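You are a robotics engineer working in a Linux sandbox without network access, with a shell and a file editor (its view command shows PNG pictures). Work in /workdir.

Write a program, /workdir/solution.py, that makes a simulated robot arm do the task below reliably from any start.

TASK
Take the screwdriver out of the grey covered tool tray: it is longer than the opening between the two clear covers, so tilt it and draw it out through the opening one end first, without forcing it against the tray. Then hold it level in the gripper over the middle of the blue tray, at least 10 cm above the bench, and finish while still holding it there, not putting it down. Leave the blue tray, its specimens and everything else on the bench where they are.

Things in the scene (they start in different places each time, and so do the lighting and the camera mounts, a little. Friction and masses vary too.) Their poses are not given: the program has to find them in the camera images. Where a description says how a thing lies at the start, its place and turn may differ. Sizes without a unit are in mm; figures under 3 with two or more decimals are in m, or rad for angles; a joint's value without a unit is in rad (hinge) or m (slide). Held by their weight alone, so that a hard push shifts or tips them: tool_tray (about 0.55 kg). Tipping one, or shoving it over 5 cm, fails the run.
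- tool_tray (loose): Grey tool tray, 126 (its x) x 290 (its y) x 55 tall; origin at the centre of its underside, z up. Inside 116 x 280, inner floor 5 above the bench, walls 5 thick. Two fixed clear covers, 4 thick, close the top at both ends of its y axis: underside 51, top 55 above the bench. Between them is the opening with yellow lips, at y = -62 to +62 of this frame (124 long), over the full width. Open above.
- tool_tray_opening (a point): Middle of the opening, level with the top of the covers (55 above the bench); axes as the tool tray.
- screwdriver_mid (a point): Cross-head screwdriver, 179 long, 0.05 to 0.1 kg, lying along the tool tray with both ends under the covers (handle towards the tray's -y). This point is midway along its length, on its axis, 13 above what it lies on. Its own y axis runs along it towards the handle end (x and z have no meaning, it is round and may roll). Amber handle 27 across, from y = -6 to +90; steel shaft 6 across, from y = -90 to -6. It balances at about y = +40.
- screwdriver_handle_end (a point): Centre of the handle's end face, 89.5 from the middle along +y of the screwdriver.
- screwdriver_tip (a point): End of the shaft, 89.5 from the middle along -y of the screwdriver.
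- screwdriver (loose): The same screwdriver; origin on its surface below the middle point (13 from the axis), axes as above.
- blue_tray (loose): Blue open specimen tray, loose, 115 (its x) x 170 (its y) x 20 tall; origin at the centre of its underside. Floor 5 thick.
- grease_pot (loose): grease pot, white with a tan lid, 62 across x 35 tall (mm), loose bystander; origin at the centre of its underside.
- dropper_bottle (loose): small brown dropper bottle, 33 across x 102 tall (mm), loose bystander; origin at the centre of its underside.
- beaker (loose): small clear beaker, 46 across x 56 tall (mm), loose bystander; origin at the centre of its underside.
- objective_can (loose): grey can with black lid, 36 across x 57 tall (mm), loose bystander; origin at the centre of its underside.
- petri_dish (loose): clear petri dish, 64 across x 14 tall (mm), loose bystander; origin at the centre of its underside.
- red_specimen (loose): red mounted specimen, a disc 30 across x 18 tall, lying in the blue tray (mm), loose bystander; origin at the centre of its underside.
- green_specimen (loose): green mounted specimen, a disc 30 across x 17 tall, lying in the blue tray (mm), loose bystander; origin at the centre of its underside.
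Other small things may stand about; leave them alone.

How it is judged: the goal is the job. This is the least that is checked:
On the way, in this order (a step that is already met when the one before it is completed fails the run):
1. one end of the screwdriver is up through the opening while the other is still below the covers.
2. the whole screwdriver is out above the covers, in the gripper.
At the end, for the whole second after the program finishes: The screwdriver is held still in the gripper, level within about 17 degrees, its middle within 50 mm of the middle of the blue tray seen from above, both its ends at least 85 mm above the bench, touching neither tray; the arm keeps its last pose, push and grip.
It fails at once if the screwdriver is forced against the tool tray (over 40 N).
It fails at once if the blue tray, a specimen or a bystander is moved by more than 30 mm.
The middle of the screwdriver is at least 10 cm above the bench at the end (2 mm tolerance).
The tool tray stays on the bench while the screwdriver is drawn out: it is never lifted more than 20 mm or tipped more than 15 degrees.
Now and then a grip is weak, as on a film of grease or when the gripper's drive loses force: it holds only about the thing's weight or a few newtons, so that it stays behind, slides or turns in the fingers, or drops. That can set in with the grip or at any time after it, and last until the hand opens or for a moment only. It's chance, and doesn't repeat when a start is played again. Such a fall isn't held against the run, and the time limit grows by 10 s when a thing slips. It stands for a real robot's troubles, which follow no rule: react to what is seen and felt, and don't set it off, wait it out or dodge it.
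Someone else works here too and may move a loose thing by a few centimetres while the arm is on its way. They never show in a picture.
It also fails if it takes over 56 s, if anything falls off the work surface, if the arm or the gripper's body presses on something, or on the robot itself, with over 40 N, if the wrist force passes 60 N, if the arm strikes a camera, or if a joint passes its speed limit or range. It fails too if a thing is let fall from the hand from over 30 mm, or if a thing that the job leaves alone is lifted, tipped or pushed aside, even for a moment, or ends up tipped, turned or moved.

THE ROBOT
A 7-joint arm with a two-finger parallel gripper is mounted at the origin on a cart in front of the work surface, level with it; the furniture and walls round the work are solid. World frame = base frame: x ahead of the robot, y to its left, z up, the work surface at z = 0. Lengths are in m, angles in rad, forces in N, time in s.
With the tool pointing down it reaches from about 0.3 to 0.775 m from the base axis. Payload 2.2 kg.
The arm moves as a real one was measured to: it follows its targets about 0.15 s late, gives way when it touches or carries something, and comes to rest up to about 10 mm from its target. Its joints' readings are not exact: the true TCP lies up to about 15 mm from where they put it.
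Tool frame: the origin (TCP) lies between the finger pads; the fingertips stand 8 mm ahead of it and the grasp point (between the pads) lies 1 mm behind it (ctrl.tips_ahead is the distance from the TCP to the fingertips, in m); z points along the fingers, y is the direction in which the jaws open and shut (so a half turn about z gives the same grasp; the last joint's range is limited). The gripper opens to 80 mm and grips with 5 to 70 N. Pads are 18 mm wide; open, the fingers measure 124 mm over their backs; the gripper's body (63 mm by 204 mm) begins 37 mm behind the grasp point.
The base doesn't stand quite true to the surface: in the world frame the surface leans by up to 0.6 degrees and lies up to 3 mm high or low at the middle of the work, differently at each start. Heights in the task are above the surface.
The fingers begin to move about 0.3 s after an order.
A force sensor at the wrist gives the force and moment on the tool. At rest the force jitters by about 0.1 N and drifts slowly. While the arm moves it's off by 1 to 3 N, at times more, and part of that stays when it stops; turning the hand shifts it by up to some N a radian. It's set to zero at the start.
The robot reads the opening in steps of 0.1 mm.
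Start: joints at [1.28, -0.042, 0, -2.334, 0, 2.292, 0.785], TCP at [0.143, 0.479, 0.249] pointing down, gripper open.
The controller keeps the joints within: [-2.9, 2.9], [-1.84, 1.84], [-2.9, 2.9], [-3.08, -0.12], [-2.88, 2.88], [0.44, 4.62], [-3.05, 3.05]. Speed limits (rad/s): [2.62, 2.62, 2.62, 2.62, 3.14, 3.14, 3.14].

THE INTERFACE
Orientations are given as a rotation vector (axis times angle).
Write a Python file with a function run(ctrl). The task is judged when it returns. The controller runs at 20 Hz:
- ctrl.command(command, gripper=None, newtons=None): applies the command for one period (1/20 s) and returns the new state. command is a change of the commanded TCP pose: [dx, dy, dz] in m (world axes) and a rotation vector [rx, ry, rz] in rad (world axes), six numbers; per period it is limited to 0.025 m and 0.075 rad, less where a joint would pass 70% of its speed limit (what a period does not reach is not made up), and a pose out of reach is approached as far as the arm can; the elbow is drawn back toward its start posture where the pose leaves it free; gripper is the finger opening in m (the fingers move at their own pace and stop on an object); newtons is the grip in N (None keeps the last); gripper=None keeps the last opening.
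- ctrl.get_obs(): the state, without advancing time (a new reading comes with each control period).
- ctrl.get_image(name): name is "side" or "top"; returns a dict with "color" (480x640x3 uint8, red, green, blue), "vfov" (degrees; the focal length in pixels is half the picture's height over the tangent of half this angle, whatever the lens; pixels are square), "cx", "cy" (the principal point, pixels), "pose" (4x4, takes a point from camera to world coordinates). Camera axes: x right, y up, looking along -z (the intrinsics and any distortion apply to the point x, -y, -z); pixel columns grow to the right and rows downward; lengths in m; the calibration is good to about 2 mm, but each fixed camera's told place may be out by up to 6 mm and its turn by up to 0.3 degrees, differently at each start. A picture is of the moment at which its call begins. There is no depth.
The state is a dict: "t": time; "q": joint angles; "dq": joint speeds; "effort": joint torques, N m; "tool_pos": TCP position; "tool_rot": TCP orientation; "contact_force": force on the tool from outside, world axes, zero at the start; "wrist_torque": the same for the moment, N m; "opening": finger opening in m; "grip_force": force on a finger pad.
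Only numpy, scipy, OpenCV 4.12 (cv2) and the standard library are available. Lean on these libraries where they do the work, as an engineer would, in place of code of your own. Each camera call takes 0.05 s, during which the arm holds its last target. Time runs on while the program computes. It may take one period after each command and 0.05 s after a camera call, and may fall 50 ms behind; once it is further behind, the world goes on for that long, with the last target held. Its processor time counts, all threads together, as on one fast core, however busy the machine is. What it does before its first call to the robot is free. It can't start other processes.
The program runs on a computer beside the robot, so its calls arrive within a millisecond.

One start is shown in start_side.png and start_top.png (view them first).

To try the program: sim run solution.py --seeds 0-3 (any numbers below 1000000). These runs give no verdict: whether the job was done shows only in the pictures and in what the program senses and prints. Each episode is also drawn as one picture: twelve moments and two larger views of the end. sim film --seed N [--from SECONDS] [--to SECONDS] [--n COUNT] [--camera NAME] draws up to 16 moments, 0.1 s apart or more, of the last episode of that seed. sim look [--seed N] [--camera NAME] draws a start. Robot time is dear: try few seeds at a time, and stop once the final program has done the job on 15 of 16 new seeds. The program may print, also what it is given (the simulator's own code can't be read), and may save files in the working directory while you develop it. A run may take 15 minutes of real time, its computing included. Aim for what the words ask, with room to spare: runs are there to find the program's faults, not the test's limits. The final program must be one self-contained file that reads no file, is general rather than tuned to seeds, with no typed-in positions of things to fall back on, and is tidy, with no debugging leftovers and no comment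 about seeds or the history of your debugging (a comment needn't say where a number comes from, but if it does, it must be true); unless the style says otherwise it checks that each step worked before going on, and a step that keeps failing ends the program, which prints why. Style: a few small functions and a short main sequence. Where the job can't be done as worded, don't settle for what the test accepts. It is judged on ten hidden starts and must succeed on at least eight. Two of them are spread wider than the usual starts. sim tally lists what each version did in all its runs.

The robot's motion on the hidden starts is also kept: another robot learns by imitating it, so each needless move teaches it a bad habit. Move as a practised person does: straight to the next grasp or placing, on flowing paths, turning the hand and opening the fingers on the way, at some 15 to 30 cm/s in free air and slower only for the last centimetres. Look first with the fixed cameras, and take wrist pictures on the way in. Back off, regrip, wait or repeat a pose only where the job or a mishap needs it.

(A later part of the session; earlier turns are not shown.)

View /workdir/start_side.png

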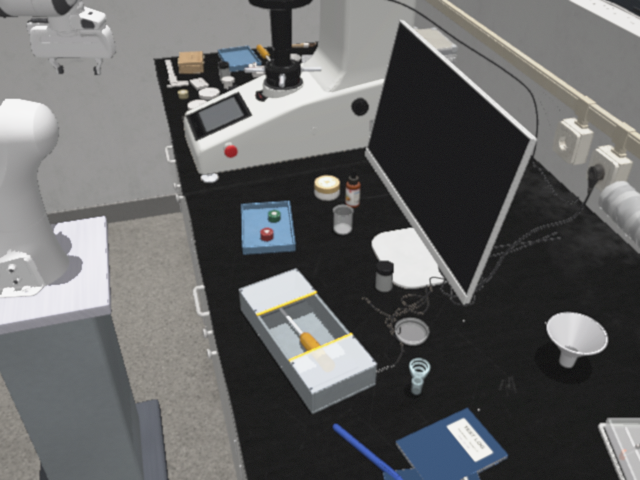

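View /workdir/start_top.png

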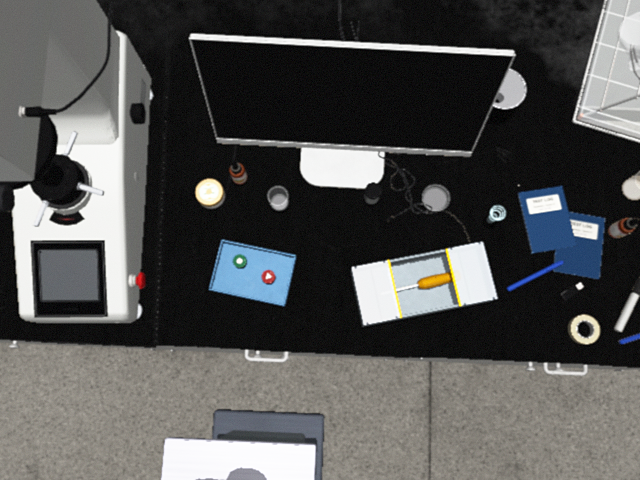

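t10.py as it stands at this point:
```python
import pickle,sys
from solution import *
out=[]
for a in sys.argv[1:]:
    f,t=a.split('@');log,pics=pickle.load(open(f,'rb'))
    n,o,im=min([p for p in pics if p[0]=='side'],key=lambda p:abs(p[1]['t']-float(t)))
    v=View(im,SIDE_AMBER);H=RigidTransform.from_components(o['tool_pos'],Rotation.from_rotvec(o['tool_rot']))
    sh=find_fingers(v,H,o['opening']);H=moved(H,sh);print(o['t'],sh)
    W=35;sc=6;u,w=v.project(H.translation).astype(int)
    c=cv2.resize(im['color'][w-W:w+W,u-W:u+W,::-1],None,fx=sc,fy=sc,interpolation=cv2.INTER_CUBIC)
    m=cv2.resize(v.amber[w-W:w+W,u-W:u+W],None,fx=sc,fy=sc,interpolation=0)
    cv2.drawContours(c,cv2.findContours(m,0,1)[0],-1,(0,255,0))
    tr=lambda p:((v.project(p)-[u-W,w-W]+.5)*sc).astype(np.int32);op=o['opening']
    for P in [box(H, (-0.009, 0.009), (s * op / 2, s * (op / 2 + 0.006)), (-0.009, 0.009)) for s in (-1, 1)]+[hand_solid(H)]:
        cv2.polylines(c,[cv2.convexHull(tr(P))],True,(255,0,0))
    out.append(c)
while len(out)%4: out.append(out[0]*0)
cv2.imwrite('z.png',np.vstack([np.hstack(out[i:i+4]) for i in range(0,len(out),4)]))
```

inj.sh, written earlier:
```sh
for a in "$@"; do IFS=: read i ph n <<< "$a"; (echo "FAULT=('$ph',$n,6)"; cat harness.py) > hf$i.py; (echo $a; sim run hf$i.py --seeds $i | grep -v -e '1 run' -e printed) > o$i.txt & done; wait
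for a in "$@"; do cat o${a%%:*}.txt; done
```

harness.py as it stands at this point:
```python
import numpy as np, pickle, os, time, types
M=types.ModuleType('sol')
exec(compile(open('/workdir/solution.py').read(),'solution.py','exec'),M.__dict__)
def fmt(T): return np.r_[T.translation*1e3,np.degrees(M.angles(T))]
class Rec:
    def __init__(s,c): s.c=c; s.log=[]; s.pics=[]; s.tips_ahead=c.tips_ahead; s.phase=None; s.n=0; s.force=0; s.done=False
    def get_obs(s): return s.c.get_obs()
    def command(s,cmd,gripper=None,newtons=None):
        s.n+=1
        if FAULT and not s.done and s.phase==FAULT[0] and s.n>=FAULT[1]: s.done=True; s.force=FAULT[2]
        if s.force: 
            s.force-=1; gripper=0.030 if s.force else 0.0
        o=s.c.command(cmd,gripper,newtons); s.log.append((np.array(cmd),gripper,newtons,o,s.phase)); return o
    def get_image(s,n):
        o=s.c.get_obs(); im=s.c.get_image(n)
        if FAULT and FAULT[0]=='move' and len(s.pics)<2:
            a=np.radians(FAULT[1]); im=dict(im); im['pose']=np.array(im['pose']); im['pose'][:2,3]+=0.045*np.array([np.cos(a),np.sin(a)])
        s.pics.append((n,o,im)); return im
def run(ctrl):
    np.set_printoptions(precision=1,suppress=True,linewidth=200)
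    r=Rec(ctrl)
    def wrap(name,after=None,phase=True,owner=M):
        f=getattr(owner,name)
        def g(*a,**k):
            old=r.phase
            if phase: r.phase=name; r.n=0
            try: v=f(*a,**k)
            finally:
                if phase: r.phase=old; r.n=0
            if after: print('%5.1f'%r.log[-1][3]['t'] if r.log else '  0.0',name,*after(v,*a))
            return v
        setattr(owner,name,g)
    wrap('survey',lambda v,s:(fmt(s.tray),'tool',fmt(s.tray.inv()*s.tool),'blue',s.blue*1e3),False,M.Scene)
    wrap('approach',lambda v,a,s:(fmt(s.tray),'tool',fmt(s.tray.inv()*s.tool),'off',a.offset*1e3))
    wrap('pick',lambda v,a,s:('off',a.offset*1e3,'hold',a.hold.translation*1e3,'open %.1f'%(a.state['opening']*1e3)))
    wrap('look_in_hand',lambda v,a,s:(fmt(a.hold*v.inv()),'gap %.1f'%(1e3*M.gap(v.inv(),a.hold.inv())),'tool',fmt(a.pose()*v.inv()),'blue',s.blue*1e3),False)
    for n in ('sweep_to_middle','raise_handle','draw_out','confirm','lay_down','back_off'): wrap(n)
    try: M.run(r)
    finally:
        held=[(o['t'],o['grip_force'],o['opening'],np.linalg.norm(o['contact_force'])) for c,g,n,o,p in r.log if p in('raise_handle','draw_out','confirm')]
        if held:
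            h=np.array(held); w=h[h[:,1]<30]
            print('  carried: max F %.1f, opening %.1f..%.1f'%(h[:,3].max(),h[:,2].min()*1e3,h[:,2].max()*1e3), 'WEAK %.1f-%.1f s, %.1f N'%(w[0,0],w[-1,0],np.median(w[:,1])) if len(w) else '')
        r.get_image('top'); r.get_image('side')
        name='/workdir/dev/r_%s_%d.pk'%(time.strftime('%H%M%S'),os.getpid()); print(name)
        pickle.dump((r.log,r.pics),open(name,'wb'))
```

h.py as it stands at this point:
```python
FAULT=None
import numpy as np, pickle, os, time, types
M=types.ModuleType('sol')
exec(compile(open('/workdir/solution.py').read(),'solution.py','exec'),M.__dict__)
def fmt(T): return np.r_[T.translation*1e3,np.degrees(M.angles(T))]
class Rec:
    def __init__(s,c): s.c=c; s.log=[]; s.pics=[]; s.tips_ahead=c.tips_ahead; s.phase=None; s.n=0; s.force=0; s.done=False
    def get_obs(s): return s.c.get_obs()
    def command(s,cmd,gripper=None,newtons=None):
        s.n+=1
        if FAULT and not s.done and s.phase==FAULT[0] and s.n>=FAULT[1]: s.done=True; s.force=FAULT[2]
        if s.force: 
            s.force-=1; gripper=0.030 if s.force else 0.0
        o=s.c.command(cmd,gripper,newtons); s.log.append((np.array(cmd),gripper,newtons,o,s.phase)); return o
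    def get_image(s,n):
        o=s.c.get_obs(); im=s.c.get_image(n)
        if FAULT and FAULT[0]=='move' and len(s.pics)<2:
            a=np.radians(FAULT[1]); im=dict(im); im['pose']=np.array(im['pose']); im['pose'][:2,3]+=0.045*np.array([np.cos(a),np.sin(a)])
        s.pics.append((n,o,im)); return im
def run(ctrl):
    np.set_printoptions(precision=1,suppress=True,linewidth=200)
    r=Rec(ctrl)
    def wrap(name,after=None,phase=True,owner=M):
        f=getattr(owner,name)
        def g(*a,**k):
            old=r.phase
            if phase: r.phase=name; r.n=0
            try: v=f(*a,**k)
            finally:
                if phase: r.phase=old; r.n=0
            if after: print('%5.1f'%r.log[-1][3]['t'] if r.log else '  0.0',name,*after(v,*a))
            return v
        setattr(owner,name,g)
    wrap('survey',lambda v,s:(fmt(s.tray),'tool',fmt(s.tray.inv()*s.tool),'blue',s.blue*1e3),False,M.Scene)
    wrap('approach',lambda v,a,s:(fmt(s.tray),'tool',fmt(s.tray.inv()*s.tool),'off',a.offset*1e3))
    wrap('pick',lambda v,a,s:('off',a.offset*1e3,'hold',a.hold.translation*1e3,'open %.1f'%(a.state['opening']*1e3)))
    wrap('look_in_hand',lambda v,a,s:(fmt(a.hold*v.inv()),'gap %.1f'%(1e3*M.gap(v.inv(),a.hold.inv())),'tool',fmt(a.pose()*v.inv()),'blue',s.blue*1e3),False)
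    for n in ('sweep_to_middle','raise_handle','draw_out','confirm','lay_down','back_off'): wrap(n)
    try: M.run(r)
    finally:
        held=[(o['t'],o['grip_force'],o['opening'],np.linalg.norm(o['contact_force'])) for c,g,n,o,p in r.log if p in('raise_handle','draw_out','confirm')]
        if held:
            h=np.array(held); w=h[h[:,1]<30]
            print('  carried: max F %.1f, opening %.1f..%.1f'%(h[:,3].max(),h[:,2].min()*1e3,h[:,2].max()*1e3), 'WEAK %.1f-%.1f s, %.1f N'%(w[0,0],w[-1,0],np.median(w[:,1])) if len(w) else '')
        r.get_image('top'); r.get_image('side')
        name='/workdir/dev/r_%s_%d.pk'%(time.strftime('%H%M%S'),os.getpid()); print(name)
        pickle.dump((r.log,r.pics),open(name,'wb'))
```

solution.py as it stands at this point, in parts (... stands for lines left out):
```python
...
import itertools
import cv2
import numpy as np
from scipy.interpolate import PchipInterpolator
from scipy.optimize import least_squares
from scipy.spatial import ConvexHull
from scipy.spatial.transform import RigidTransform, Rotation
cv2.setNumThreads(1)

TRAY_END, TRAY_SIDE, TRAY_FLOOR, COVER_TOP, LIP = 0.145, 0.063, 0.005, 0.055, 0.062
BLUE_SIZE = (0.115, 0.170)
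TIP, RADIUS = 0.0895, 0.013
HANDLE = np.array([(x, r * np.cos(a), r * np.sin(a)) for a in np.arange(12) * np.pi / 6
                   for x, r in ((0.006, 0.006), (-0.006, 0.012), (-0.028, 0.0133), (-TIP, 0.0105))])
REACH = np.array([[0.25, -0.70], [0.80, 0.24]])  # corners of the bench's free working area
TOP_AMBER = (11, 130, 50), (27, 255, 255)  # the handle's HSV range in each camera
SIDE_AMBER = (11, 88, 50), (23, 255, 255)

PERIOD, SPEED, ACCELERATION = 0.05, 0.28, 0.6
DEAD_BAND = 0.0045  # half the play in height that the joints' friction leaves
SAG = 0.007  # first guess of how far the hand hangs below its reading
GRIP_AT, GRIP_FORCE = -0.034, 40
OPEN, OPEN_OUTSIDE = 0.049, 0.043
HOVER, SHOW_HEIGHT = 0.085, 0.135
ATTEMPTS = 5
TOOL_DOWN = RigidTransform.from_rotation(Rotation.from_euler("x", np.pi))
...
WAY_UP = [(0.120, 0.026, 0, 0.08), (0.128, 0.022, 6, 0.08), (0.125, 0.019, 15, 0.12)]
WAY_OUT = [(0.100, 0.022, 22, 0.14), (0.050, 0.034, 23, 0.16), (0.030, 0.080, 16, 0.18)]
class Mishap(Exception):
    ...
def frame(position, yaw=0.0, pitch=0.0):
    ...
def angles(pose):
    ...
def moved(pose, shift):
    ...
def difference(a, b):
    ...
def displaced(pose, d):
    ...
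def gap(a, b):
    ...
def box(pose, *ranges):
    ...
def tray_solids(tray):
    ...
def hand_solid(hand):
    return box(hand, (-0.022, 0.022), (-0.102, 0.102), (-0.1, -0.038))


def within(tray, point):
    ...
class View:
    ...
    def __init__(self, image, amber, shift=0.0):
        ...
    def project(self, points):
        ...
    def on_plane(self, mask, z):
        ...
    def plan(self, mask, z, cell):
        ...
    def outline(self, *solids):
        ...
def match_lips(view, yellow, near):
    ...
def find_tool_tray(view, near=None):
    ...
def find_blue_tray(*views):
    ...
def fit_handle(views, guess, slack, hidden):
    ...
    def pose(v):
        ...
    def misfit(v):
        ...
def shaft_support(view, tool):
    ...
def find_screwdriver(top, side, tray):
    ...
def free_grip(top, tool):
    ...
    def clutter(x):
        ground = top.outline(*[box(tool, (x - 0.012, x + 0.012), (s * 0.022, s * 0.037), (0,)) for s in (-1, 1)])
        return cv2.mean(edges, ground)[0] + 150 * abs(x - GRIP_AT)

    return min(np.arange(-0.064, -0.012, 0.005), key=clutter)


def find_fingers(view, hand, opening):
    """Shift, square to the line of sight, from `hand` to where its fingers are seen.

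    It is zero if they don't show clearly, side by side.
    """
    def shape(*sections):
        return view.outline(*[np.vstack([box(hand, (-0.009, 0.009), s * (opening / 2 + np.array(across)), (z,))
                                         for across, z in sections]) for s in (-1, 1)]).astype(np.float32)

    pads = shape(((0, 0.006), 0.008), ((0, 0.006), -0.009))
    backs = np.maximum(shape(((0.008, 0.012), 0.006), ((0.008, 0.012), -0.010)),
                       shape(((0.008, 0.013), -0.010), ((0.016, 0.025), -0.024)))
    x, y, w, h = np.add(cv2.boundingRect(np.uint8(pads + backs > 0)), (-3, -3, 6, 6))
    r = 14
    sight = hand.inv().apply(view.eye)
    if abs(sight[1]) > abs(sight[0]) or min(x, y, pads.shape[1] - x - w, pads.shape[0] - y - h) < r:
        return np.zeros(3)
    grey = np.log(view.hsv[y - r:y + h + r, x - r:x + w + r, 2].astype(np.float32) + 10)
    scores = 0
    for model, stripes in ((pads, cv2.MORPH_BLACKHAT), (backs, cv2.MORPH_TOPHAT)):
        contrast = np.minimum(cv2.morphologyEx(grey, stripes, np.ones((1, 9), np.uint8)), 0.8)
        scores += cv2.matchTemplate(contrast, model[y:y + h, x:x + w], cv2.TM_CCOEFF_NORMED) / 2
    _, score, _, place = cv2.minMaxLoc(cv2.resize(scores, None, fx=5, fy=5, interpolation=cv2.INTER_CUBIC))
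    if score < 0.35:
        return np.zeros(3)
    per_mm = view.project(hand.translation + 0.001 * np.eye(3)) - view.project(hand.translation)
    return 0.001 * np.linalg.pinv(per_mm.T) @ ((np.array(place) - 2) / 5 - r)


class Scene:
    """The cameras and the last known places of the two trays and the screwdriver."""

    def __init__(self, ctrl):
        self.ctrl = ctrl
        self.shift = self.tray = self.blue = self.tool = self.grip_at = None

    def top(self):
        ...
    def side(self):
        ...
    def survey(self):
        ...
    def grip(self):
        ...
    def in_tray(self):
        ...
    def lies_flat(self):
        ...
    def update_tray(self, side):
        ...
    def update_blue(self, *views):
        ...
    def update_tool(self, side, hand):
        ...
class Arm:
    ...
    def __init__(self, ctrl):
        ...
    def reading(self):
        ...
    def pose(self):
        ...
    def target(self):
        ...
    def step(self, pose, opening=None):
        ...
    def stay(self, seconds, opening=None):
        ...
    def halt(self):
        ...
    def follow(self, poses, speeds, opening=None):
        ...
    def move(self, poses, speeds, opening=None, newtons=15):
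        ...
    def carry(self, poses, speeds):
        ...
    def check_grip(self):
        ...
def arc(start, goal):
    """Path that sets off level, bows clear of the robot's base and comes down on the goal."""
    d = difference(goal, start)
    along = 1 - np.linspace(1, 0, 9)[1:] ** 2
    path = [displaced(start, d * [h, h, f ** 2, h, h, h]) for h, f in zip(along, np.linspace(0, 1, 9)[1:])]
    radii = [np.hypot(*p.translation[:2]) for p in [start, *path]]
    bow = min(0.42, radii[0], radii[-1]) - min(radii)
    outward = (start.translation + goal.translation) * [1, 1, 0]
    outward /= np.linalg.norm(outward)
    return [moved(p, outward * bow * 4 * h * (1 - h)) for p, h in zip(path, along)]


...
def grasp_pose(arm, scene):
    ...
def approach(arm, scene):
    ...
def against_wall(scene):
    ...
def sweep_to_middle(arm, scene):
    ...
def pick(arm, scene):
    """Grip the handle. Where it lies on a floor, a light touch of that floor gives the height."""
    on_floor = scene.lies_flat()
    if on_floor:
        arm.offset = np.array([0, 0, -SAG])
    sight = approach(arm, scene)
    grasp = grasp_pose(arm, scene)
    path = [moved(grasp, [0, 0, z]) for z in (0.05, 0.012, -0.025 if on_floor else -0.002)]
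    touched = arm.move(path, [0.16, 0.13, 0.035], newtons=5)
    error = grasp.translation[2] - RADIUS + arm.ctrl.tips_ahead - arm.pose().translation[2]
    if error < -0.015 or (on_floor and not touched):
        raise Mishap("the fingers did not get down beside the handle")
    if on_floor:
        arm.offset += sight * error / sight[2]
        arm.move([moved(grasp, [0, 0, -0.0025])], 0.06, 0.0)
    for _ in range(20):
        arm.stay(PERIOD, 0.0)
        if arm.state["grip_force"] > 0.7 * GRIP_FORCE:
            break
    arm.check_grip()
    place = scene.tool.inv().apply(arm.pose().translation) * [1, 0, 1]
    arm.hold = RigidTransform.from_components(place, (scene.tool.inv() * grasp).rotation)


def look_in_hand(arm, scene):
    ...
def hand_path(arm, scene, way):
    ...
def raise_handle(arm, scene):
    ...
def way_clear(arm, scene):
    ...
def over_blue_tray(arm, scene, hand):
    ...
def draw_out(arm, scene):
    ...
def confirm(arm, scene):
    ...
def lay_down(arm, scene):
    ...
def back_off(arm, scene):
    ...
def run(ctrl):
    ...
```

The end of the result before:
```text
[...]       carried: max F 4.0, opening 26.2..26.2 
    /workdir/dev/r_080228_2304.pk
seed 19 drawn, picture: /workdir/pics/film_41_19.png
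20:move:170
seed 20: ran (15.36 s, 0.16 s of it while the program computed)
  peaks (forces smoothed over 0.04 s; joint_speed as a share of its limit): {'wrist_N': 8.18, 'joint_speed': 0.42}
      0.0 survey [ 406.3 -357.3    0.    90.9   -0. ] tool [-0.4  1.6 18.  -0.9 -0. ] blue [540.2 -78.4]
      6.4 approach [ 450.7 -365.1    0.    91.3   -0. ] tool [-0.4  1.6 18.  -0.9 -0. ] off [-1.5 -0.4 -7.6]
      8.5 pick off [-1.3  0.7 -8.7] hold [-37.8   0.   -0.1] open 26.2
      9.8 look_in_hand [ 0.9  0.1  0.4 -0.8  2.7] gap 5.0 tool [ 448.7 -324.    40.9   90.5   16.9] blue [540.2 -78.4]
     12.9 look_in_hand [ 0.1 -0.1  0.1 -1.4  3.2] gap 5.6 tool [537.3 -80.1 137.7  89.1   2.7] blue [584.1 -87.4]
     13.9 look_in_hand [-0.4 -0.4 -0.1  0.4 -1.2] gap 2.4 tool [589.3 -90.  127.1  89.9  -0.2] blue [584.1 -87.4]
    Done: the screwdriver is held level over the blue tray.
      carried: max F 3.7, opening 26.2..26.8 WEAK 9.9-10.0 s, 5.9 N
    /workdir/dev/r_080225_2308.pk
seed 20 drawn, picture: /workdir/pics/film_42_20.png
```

```bash
cd /workdir; python3 - <<'E'
s=open('solution.py').read()
def rep(a,b,n=1):
    global s
    assert s.count(a)==n,(a,s.count(a)); s=s.replace(a,b)
rep("bow = min(0.42, radii[0], radii[-1]) - min(radii)","bow = max(0, min(0.42, radii[0], radii[-1]) - min(radii))")
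rep('''    for _ in range(20):
        arm.stay(PERIOD, 0.0)
''','''    arm.stay(PERIOD, 0.0)
    scene.update_blue(scene.top())
    for _ in range(20):
        arm.stay(PERIOD)
''')
open('solution.py','w').write(s)
h=open('harness.py').read()
h=h.replace("    try: M.run(r)\n","""    if FAULT and FAULT[0] in('swing','turn'):
        name='confirm' if FAULT[0]=='swing' else 'over_blue_tray'; orig=getattr(M,name)
        def once(a,*k):
            setattr(M,name,orig)
            if FAULT[0]=='swing': raise M.Mishap('injected')
            a.hold=a.hold*M.frame([0,0,0],0,np.radians(FAULT[1])); return orig(a,*k)
        setattr(M,name,once)
    try: M.run(r)
""")
h=h.replace("        r.get_image('top'); r.get_image('side')\n","""        p=[ctrl.get_obs()['tool_pos']]
        for i in range(4): r.get_image('top'); r.get_image('side'); p.append(ctrl.get_obs()['tool_pos'])
        print('  speed after return mm/s',np.linalg.norm(np.diff(p,axis=0),axis=1)*1e4,'opening %.1f'%(ctrl.get_obs()['opening']*1e3))
""")
open('harness.py','w').write(h)
E
(echo "FAULT=None"; cat harness.py) > h.py; bash inj.sh 21:swing:0 22:turn:20 23:turn:-20 24:move:20
```

```text
21:swing:0
seed 21: ran (24.53 s, 0.23 s of it while the program computed)
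  peaks (forces smoothed over 0.04 s; joint_speed as a share of its limit): {'wrist_N': 11.14, 'joint_speed': 0.34}
      0.0 survey [605.6 -48.    0.   76.6  -0. ] tool [-6.7 -1.9 18.   3.8 -0. ] blue [ 567.3 -427.8]
      3.5 approach [605.6 -48.    0.   76.6  -0. ] tool [-6.7 -1.9 18.   3.8 -0. ] off [ 1.3  1.3 -4.6]
      5.5 pick off [ 2.7  6.8 -8.5] hold [-34.    0.   -0.1] open 26.2
      7.0 look_in_hand [-1.3  0.6 -0.7 -0.4  0.9] gap 2.0 tool [611.9  -8.7  41.7  76.2  14.4] blue [ 567.3 -427.8]
    Attempt 1 failed at 9.7 s: injected.
     16.5 survey [605.6 -48.    0.   76.6  -0. ] tool [-60.3  -5.3  70.6  -1.2   3.3] blue [ 567.3 -427.8]
     18.7 approach [605.6 -48.    0.   76.6  -0. ] tool [-60.3  -5.3  70.6  -1.2   3.3] off [ 3.2  6.9 -8.2]
     20.4 pick off [ 3.2  6.9 -8.2] hold [-33.9   0.   -1.1] open 26.2
     22.7 look_in_hand [-0.4 -0.4 -0.  -0.7 -3.2] gap 5.1 tool [ 574.3 -426.4  132.5   75.    -3.4] blue [ 567.3 -427.8]
    Done: the screwdriver is held level over the blue tray.
      carried: max F 3.6, opening 26.2..26.2 
      speed after return mm/s [12.4  8.1  0.7  4. ] opening 26.2
    /workdir/dev/r_080331_2415.pk
seed 21 drawn, picture: /workdir/pics/film_43_21.png
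22:turn:20
seed 22: ran (12.82 s, 0.12 s of it while the program computed)
  peaks (forces smoothed over 0.04 s; joint_speed as a share of its limit): {'wrist_N': 15.98, 'joint_speed': 0.35}
      0.0 survey [ 428.9 -288.3    0.    94.9   -0. ] tool [-0.6 -0.3 18.   0.8 -0. ] blue [598.8  77.2]
      4.1 approach [ 428.9 -288.3    0.    94.9   -0. ] tool [-0.6 -0.3 18.   0.8 -0. ] off [-4.   1.8 -5.7]
      6.1 pick off [-3.9  2.6 -6.4] hold [-38.3   0.   -0.5] open 26.2
      7.4 look_in_hand [ 0.4 -0.1  0.1 -1.2  1.7] gap 3.4 tool [ 424.7 -247.8   41.3   93.5   16. ] blue [598.8  77.2]
     11.0 look_in_hand [ 0.6 -1.6  0.3 -2.2 -6.7] gap 10.6 tool [602.4  74.2 134.8  91.8  -7.3] blue [598.8  77.2]
    Done: the screwdriver is held level over the blue tray.
      carried: max F 3.3, opening 26.2..26.2 
      speed after return mm/s [2.8 4.7 1.6 0.2] opening 26.2
    /workdir/dev/r_080324_2417.pk
seed 22 drawn, picture: /workdir/pics/film_44_22.png
23:turn:-20
seed 23: ran (12.67 s, 0.17 s of it while the program computed)
  peaks (forces smoothed over 0.04 s; joint_speed as a share of its limit): {'wrist_N': 6.46, 'joint_speed': 0.27}
      0.0 survey [585.2 -26.7   0.   77.5  -0. ] tool [-1.2 -0.1 18.  -4.  -0. ] blue [ 502.1 -382.3]
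      3.4 approach [585.2 -26.7   0.   77.5  -0. ] tool [-1.2 -0.1 18.  -4.  -0. ] off [ 0.  0. -7.]
      5.4 pick off [ 1.1  4.2 -9.9] hold [-32.6   0.   -0.4] open 26.2
      6.8 look_in_hand [ 0.6 -0.4  0.5 -0.8 -3.1] gap 4.7 tool [593.   14.7  41.7  77.   10.2] blue [ 502.1 -382.3]
      9.7 look_in_hand [-5.3  0.4 -1.4 -0.2 16.8] gap 25.4 tool [ 505.9 -385.2  131.2   78.1   17.3] blue [ 502.1 -382.3]
     10.9 look_in_hand [ 0.4 -0.5  0.1 -0.1  4. ] gap 6.4 tool [ 504.7 -381.2  133.8   77.3    3.5] blue [ 502.1 -382.3]
    Done: the screwdriver is held level over the blue tray.
      carried: max F 3.6, opening 26.2..26.2 
      speed after return mm/s [1.6 3.7 2.  0.9] opening 26.2
    /workdir/dev/r_080322_2416.pk
seed 23 drawn, picture: /workdir/pics/film_45_23.png
24:move:20
seed 24: ran (12.93 s, 0.23 s of it while the program computed)
  peaks (forces smoothed over 0.04 s; joint_speed as a share of its limit): {'wrist_N': 8.42, 'joint_speed': 0.36}
      0.0 survey [ 472.  -230.9    0.    90.4   -0. ] tool [ 1.6 -3.8 18.   3.1 -0. ] blue [608.9  98. ]
      4.6 approach [ 430.1 -246.3    0.    91.3   -0. ] tool [ 1.6 -3.8 18.   3.1 -0. ] off [-8.6  7.1 -0.6]
      6.5 pick off [-7.7 12.5 -5.4] hold [-32.3   0.   -2.5] open 26.2
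      7.8 look_in_hand [-0.3  0.5 -0.1 -0.7  1.7] gap 3.0 tool [ 427.7 -206.9   41.3   90.4   15.7] blue [566.3  82.8]
     11.1 look_in_hand [-0.4  0.4 -0.1  0.6  0.3] gap 0.8 tool [567.4  79.6 133.7  91.2  -0.3] blue [566.3  82.8]
    Done: the screwdriver is held level over the blue tray.
      carried: max F 3.1, opening 26.2..26.2 
      speed after return mm/s [0.9 2.  0.7 0. ] opening 26.2
    /workdir/dev/r_080324_2425.pk
seed 24 drawn, picture: /workdir/pics/film_46_24.png
```

```bash
cd /workdir; sed -i 's/    if score < 0.35:/    if score < 0.35:/' solution.py; python3 t10.py dev/r_080324_2417.pk@11 dev/r_080322_2416.pk@3.4 dev/r_080322_2416.pk@9.7 dev/r_080322_2416.pk@6.8
cat > t13.py <<'E'
import pickle,glob,types
src=open('solution.py').read().replace("    if score < 0.35:","    SC.append(score)\n    if score < 0.0:")
SC=[];exec(src)
np.set_printoptions(precision=1,suppress=True,linewidth=200)
for f in sorted(glob.glob('dev/r_07[5-9]*.pk')+glob.glob('dev/r_08*.pk')):
    log,pics=pickle.load(open(f,'rb'));out=[]
    for n,o,im in pics[2:]:
        if n=='side' and o['tool_pos'][2]<.2 and o['t']<=log[-1][3]['t']:
            k=len(SC);sh=find_fingers(View(im,SIDE_AMBER),RigidTransform.from_components(o['tool_pos'],Rotation.from_rotvec(o['tool_rot'])),o['opening'])
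            out.append('%s%.2f(%d,%d)'%('o' if o['opening']>.04 else 'c',SC[-1] if len(SC)>k else -1,sh[0]*1e3,sh[2]*1e3))
    print(f[6:],*out[:7])
E
python3 t13.py
```

View /workdir/z.png

```text
11.025 [-0.00646403  0.00033574 -0.00226784]
3.425 [0. 0. 0.]
9.725 [-0.0071034   0.00021104 -0.00183353]
6.825 [-0.01081563  0.00085345 -0.00272186]
075212_1473.pk o0.54(0,-2) c0.74(0,-4) c0.69(0,-6)
075219_1474.pk o0.63(-7,-3) o0.61(-7,-5) c0.77(-8,-3) c0.61(-4,-3)
075219_1476.pk o0.53(0,0) c0.75(0,0) o0.42(0,-2) c0.75(0,1) c0.63(1,2)
075228_1509.pk o0.45(-4,-3) c0.78(-7,0) c0.73(-8,0)
075229_1475.pk o0.54(-5,0) o0.54(-6,0) c0.78(-7,0) o0.57(-6,0) c0.77(-6,0) c0.57(-7,-1)
075241_1533.pk o0.75(-8,1) c0.83(-8,2) c0.62(-3,2)
075248_1517.pk o0.59(-2,-8) c0.68(-2,-6) o0.52(-1,-8) c0.68(-2,-7) c0.50(0,-4)
075310_1520.pk o0.50(-8,-1) o0.55(-8,-2) c0.61(-9,0) o0.55(-7,-2) o0.48(-7,-2)
075633_1781.pk o0.53(-6,0) c0.78(-7,0) c0.53(-8,0)
075634_1782.pk o0.62(-7,-4) c0.70(-8,-3) c0.69(-4,-3)
075634_1783.pk o0.48(0,0) c0.75(0,1) c0.65(1,2)
075636_1784.pk o0.53(-8,-2) c0.65(-8,-1) c0.61(-10,-1)
075748_1919.pk o0.50(-5,-3) c0.64(-5,-5) o0.23(0,-9) c0.66(-6,-7)
075751_1914.pk o0.45(-7,-2) c0.63(-9,-1) o0.43(-8,-4) c0.65(-9,-1) c0.62(-11,-2)
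075752_1911.pk o0.58(-5,1) o0.51(-6,0) c0.70(-5,2) c0.65(0,2)
075813_1925.pk o0.62(-6,-1) c0.79(-7,-1) o0.52(-5,-2) o0.50(-5,-3) c0.77(-7,-1) o0.51(-5,-3) c0.78(-7,-1)
080030_2112.pk o0.54(-6,-4) c0.78(-7,-3) o0.50(-8,-5) c0.78(-7,-3) c0.65(-5,-3)
080031_2113.pk o0.48(-1,-4) c0.78(-2,-4) o0.27(-2,-7) o0.38(-4,-6) c0.61(-4,-5)
080034_2105.pk o0.61(-6,-1) c0.79(-7,-1) o0.48(-4,-3) o0.49(-6,-2) c0.77(-7,-1) c0.35(-7,-3)
080048_2104.pk o0.50(-9,-7) c0.80(-8,-5) o0.47(-6,-4) o0.47(-6,-4) o0.47(-6,-4) o0.45(-6,-4)
080225_2308.pk o0.44(0,-5) o0.46(0,-4) c0.62(-2,-4) c0.68(-3,-7) c0.60(-3,-7)
080228_2304.pk o0.51(-1,-2) o0.55(-3,0) c0.81(-3,-2) c0.65(-3,0) c0.76(-4,-2)
080230_2305.pk o0.39(-6,0) o0.54(-7,1) c0.80(-7,1) c0.73(-8,1) c0.64(-8,1)
080234_2301.pk o0.50(-9,-7) c0.81(-9,-5) o0.30(-7,-4) c0.48(-5,-4)
080322_2416.pk o0.26(9,-5) c0.71(-10,-2) c0.63(-7,-1) c0.59(-6,-1)
080324_2417.pk o0.64(-4,0) c0.75(-6,0) c0.68(-6,-2)
080324_2425.pk o0.34(-6,-8) o0.56(-4,-7) c0.78(-4,-7) c0.68(-6,-8)
080331_2415.pk o0.52(-10,-10) c0.79(-11,-8) o0.41(-10,-8) c0.62(-7,-5)
```

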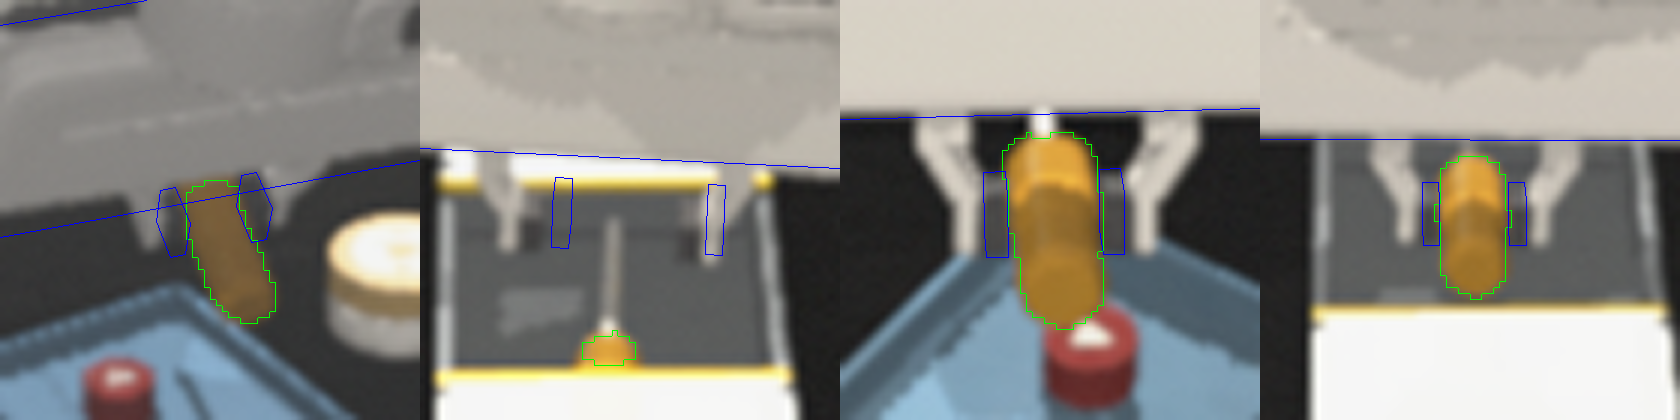

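```bash
cd /workdir; cat > t14.py <<'E'
import pickle,glob
from solution import *
from scipy.optimize import minimize
np.set_printoptions(precision=2,suppress=True,linewidth=200)
D=[]
for f in sorted(glob.glob('dev/r_07[5-9]*.pk')+glob.glob('dev/r_08*.pk')):
    log,pics=pickle.load(open(f,'rb'))
    for n,o,im in pics[2:]:
        if n=='side' and o['tool_pos'][2]<.2 and o['t']<=log[-1][3]['t']:
            D.append((f[6:],o['t'],View(im,SIDE_AMBER),RigidTransform.from_components(o['tool_pos'],Rotation.from_rotvec(o['tool_rot'])),o['opening']))
pickle.dump(D,open('dev/fing.dat','wb'));print(len(D))
# mean picture in the hand's near finger plane
acc={}
for f,t,v,H,op in D:
    sh=find_fingers(v,H,op); s=H.inv().apply(v.eye)
    if not sh.any() or abs(s[1]/s[0])>.2 or (op>.03 and abs(op-.0495)>.001): continue
    el=np.degrees(np.arctan2(-s[2],abs(s[0])));key=(op>.03,el>28)
    A=moved(H,sh).as_matrix()@np.array([[0,0,-.009],[.00025,0,-.11],[0,.00025,-.06],[0,0,1]])
    acc.setdefault(key,[]).append(cv2.warpPerspective(v.rgb[...,::-1].copy(),v.matrix@A,(880,360),flags=cv2.INTER_CUBIC|cv2.WARP_INVERSE_MAP))
rows=[]
for k,a in acc.items():
    m=np.median(a,0).astype(np.uint8);print(k,len(a));op=49.5 if k[0] else 26.2
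    for y in (0,10,20): 
        for s in(-1,1): x=int((110+s*(op/2+y))*4);cv2.line(m,(x,290),(x,320),(0,0,255))
    for z in (-38,-20,-10,0,8): cv2.line(m,(200,(60+z)*4),(230,(60+z)*4),(0,0,255))
    rows.append(cv2.resize(m,None,fx=1.5,fy=1.5))
cv2.imwrite('z.png',np.vstack(rows))
E
python3 t14.py
```

View /workdir/z.png

```text
Traceback (most recent call last):
  File "/workdir/t14.py", line 11, in <module>
    pickle.dump(D,open('dev/fing.dat','wb'));print(len(D))
    ~~~~~~~~~~~^^^^^^^^^^^^^^^^^^^^^^^^^^^^^
TypeError: no default __reduce__ due to non-trivial __cinit__
```

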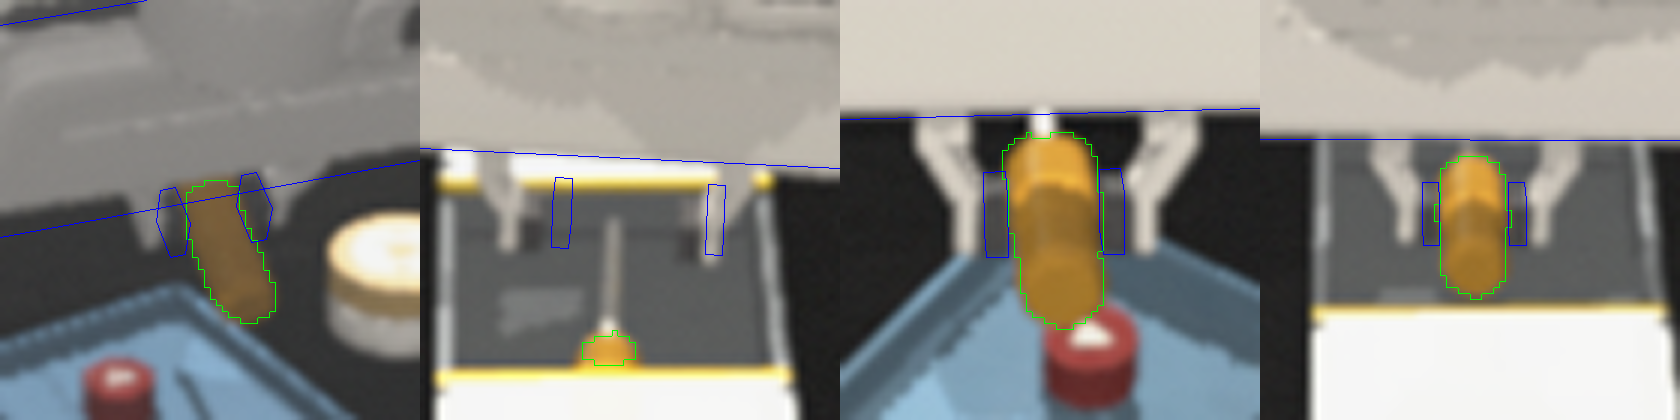

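```bash
cd /workdir; sed -i "s/^pickle.dump(D.*//" t14.py; python3 t14.py
```

View /workdir/z.png

```text
(True, np.True_) 30
(False, np.False_) 16
(False, np.True_) 29
```

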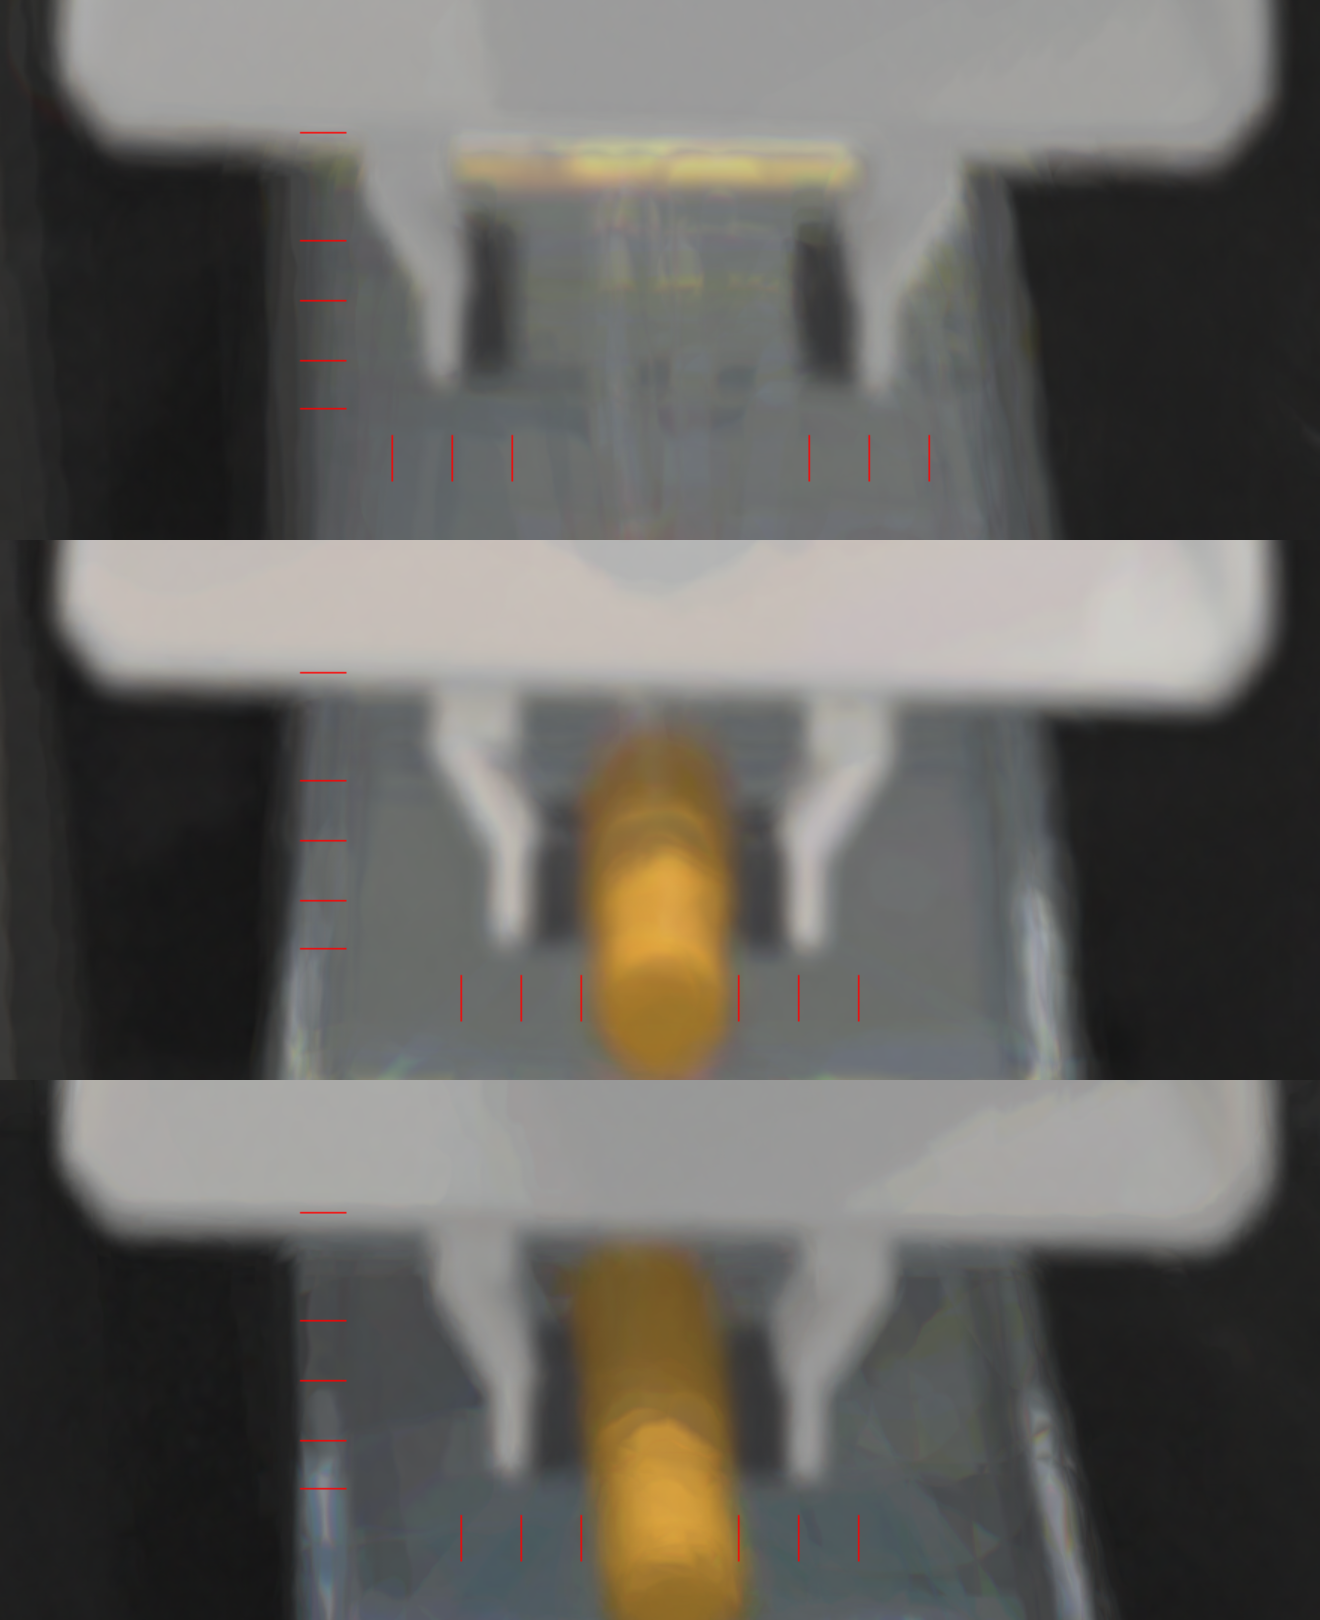

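```bash
cd /workdir; cp solution.py sol_old.py; python3 - <<'E'
s=open('solution.py').read()
a=s.index("def find_fingers"); b=s.index("class Scene")
s=s[:a]+'''def slopes(grey):
    """Edge directions of a picture, with weak and strong edges weighing much the same."""
    gradient = np.dstack([cv2.Sobel(grey, cv2.CV_32F, *order, scale=1 / 8) for order in ((1, 0), (0, 1))])
    return gradient / np.sqrt(0.08 ** 2 + (gradient ** 2).sum(axis=2, keepdims=True))


def find_hand(view, hand, opening):
    """Shift, square to the line of sight, from `hand` to where the hand is seen, or None."""
    def pair(*sections):
        return view.outline(*[np.vstack([box(hand, (-0.009, 0.009), s * (opening / 2 + np.array(across)), (z,))
                                         for across, z in sections]) for s in (-1, 1)]) > 0

    model = np.zeros(view.hsv.shape[:2], np.float32)
    model[pair(((0.001, 0.007), 0.007), ((0.001, 0.007), -0.009))] = -0.6
    for sections in itertools.pairwise(FINGER):
        model[pair(*sections)] = 0.6
    model[view.outline(hand_solid(hand)) > 0] = 0.6
    window = view.outline(box(hand, (0,), (-0.112, 0.112), (-0.055, 0.022)))
    (x, y, w, h), r = cv2.boundingRect(window), 14
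    if min(x, y, model.shape[1] - x - w, model.shape[0] - y - h) < r:
        return None
    picture = slopes(np.log(view.hsv[y - r:y + h + r, x - r:x + w + r, 2].astype(np.float32) + 10))
    template = slopes(cv2.GaussianBlur(model, None, 0.6))[y:y + h, x:x + w]
    scores = cv2.matchTemplate(picture, template, cv2.TM_CCORR) / (template ** 2).sum()
    _, score, _, place = cv2.minMaxLoc(cv2.resize(scores, None, fx=5, fy=5, interpolation=cv2.INTER_CUBIC))
    if score < 0.3:
        return None
    per_mm = view.project(hand.translation + 0.001 * np.eye(3)) - view.project(hand.translation)
    return 0.001 * np.linalg.pinv(per_mm.T) @ ((np.array(place) - 2) / 5 - r)


'''+s[b:]
s=s.replace('''    return box(hand, (-0.022, 0.022), (-0.102, 0.102), (-0.1, -0.038))''','''    return np.vstack([box(hand, (-0.017, 0.017), (-0.091, 0.091), (-0.039,)),
                      box(hand, (-0.02, 0.02), (-0.1, 0.1), (-0.051, -0.1))])''')
s=s.replace("REACH = np","FINGER = [((0.009, 0.0135), 0.007), ((0.009, 0.014), -0.010),  # distances from the pad's face, by height\n          ((0.015, 0.024), -0.026), ((0.011, 0.024), -0.04)]\nREACH = np")
open('sol_new.py','w').write(s)
E
cat > t15.py <<'E'
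import pickle,glob,time,sol_old as O
src=open('sol_new.py').read().replace("    if score < 0.3:","    m=scores.copy();cv2.circle(m,(place[0]//5,place[1]//5),3,-1,-1);SC.append((score,m.max()))\n    if score < 0.0:")
SC=[];exec(src)
np.set_printoptions(precision=1,suppress=True,linewidth=200);d=[];T=[]
for f in sorted(glob.glob('dev/r_07[5-9]*.pk')+glob.glob('dev/r_08*.pk')):
    log,pics=pickle.load(open(f,'rb'));out=[]
    for n,o,im in pics[2:]:
        if n=='side' and o['tool_pos'][2]<.2 and o['t']<=log[-1][3]['t']:
            a=(View(im,SIDE_AMBER),RigidTransform.from_components(o['tool_pos'],Rotation.from_rotvec(o['tool_rot'])),o['opening'])
            t=time.time();sh=find_hand(*a);T.append(time.time()-t);old=O.find_fingers(*a)
            out.append('%s%.2f/%.2f(%d,%d)'%('o' if o['opening']>.04 else 'c',*SC[-1],round(sh[0]*1e3),round(sh[2]*1e3)))
            if old.any(): d.append(np.r_[o['opening']>.04,(sh-old)*1e3])
    print(f[6:],*out[:7])
d=np.array(d)
for k in (0,1): print(d[d[:,0]==k].mean(0),d[d[:,0]==k].std(0),abs(d[d[:,0]==k]).max(0))
print(np.mean(T))
E
python3 t15.py
```

```text
075212_1473.pk o0.91/0.59(1,-2) c0.93/0.56(0,-3) c0.91/0.58(0,-6)
075219_1474.pk o0.87/0.52(-7,-3) o0.81/0.45(-7,-3) c0.89/0.51(-8,-4) c0.86/0.52(-4,-3)
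075219_1476.pk o0.74/0.38(1,1) c0.93/0.52(1,1) o0.45/0.40(0,-3) c0.92/0.50(1,1) c0.83/0.49(2,2)
075228_1509.pk o0.84/0.48(-5,1) c0.97/0.54(-7,0) c0.87/0.47(-8,-1)
075229_1475.pk o0.75/0.38(-5,2) o0.77/0.39(-6,1) c0.96/0.61(-7,1) o0.75/0.49(-6,-2) c0.95/0.60(-7,1) c0.55/0.39(-7,-1)
075241_1533.pk o0.77/0.47(-8,0) c0.97/0.55(-9,3) c0.89/0.53(-3,3)
075248_1517.pk o0.82/0.53(-3,-6) c0.79/0.52(-2,-7) o0.43/0.41(-2,-11) c0.80/0.50(-2,-7) c0.59/0.40(0,-5)
075310_1520.pk o0.58/0.33(-9,-1) o0.65/0.37(-10,-1) c0.78/0.50(-10,-1) o0.65/0.37(-9,-1) o0.63/0.40(-8,-1)
075633_1781.pk o0.68/0.42(-6,0) c0.90/0.51(-7,1) c0.44/0.29(-8,-1)
075634_1782.pk o0.74/0.49(-8,-6) c0.90/0.43(-8,-3) c0.92/0.52(-5,-3)
075634_1783.pk o0.42/0.37(1,1) c0.92/0.50(1,1) c0.88/0.51(2,2)
075636_1784.pk o0.53/0.30(-9,-1) c0.77/0.52(-10,-1) c0.60/0.52(-11,1)
075748_1919.pk o0.60/0.37(-5,-4) c0.86/0.58(-7,-4) o0.41/0.26(-4,-4) c0.84/0.47(-8,-6)
075751_1914.pk o0.63/0.48(-8,-1) c0.81/0.51(-10,-1) o0.40/0.27(-9,-4) c0.78/0.47(-10,0) c0.69/0.48(-11,-2)
075752_1911.pk o0.46/0.35(-5,3) o0.33/0.30(-6,-5) c0.84/0.49(-6,1) c0.83/0.44(0,2)
075813_1925.pk o0.89/0.51(-5,-1) c0.97/0.57(-7,-1) o0.39/0.32(-7,-6) o0.39/0.34(-6,-5) c0.97/0.59(-7,-1) o0.53/0.43(-6,-5) c0.97/0.54(-7,-1)
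080030_2112.pk o0.44/0.38(-6,-6) c0.98/0.50(-7,-3) o0.39/0.36(-7,-6) c0.98/0.56(-7,-3) c0.64/0.49(-5,-2)
080031_2113.pk o0.81/0.44(-1,-3) c0.95/0.59(-2,-4) o0.32/0.22(18,-20) o0.29/0.21(-1,-4) c0.64/0.46(-4,-6)
080034_2105.pk o0.89/0.51(-6,-1) c0.97/0.57(-7,-1) o0.35/0.31(-7,-10) o0.50/0.35(-6,-4) c0.97/0.58(-7,-1) c0.27/0.18(25,-27)
080048_2104.pk o0.46/0.31(-8,-5) c1.00/0.53(-9,-6) o0.73/0.52(-7,-4) o0.75/0.51(-7,-4) o0.72/0.47(-7,-4) o0.70/0.50(-7,-4)
080225_2308.pk o0.90/0.57(0,-3) o0.98/0.59(-1,-3) c0.97/0.53(-2,-4) c0.92/0.64(-4,-6) c0.97/0.54(-4,-6)
080228_2304.pk o0.90/0.49(-1,0) o0.88/0.50(-3,0) c0.99/0.56(-3,-2) c0.94/0.61(-3,-1) c0.96/0.58(-5,-2)
080230_2305.pk o0.33/0.27(-7,0) o0.87/0.47(-6,2) c0.97/0.58(-7,2) c0.79/0.49(-9,0) c0.91/0.47(-8,2)
080234_2301.pk o0.47/0.31(-8,-5) c1.00/0.59(-9,-6) o0.60/0.41(-6,-5) c0.63/0.33(-5,-4)
080322_2416.pk o0.49/0.42(-12,-8) c0.96/0.49(-11,-4) c1.00/0.68(-6,-3) c0.90/0.54(-6,-2)
080324_2417.pk o0.83/0.56(-4,1) c0.82/0.50(-6,1) c0.60/0.43(-7,-1)
080324_2425.pk o0.41/0.34(-16,-20) o0.95/0.60(-4,-6) c0.86/0.50(-5,-6) c0.63/0.41(-7,-11)
080331_2415.pk o0.53/0.42(-11,-11) c0.98/0.60(-12,-8) o0.40/0.35(-13,-19) c0.88/0.55(-8,-4)
[ 0.   0.6 -0.1 -0.1] [0.  4.1 2.8 3.1] [ 0.  32.9 21.6 23.7]
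[1.  0.  0.2 0.1] [0.  0.9 1.6 2.3] [1.  3.4 5.7 9.7]
0.010734837229658917
```

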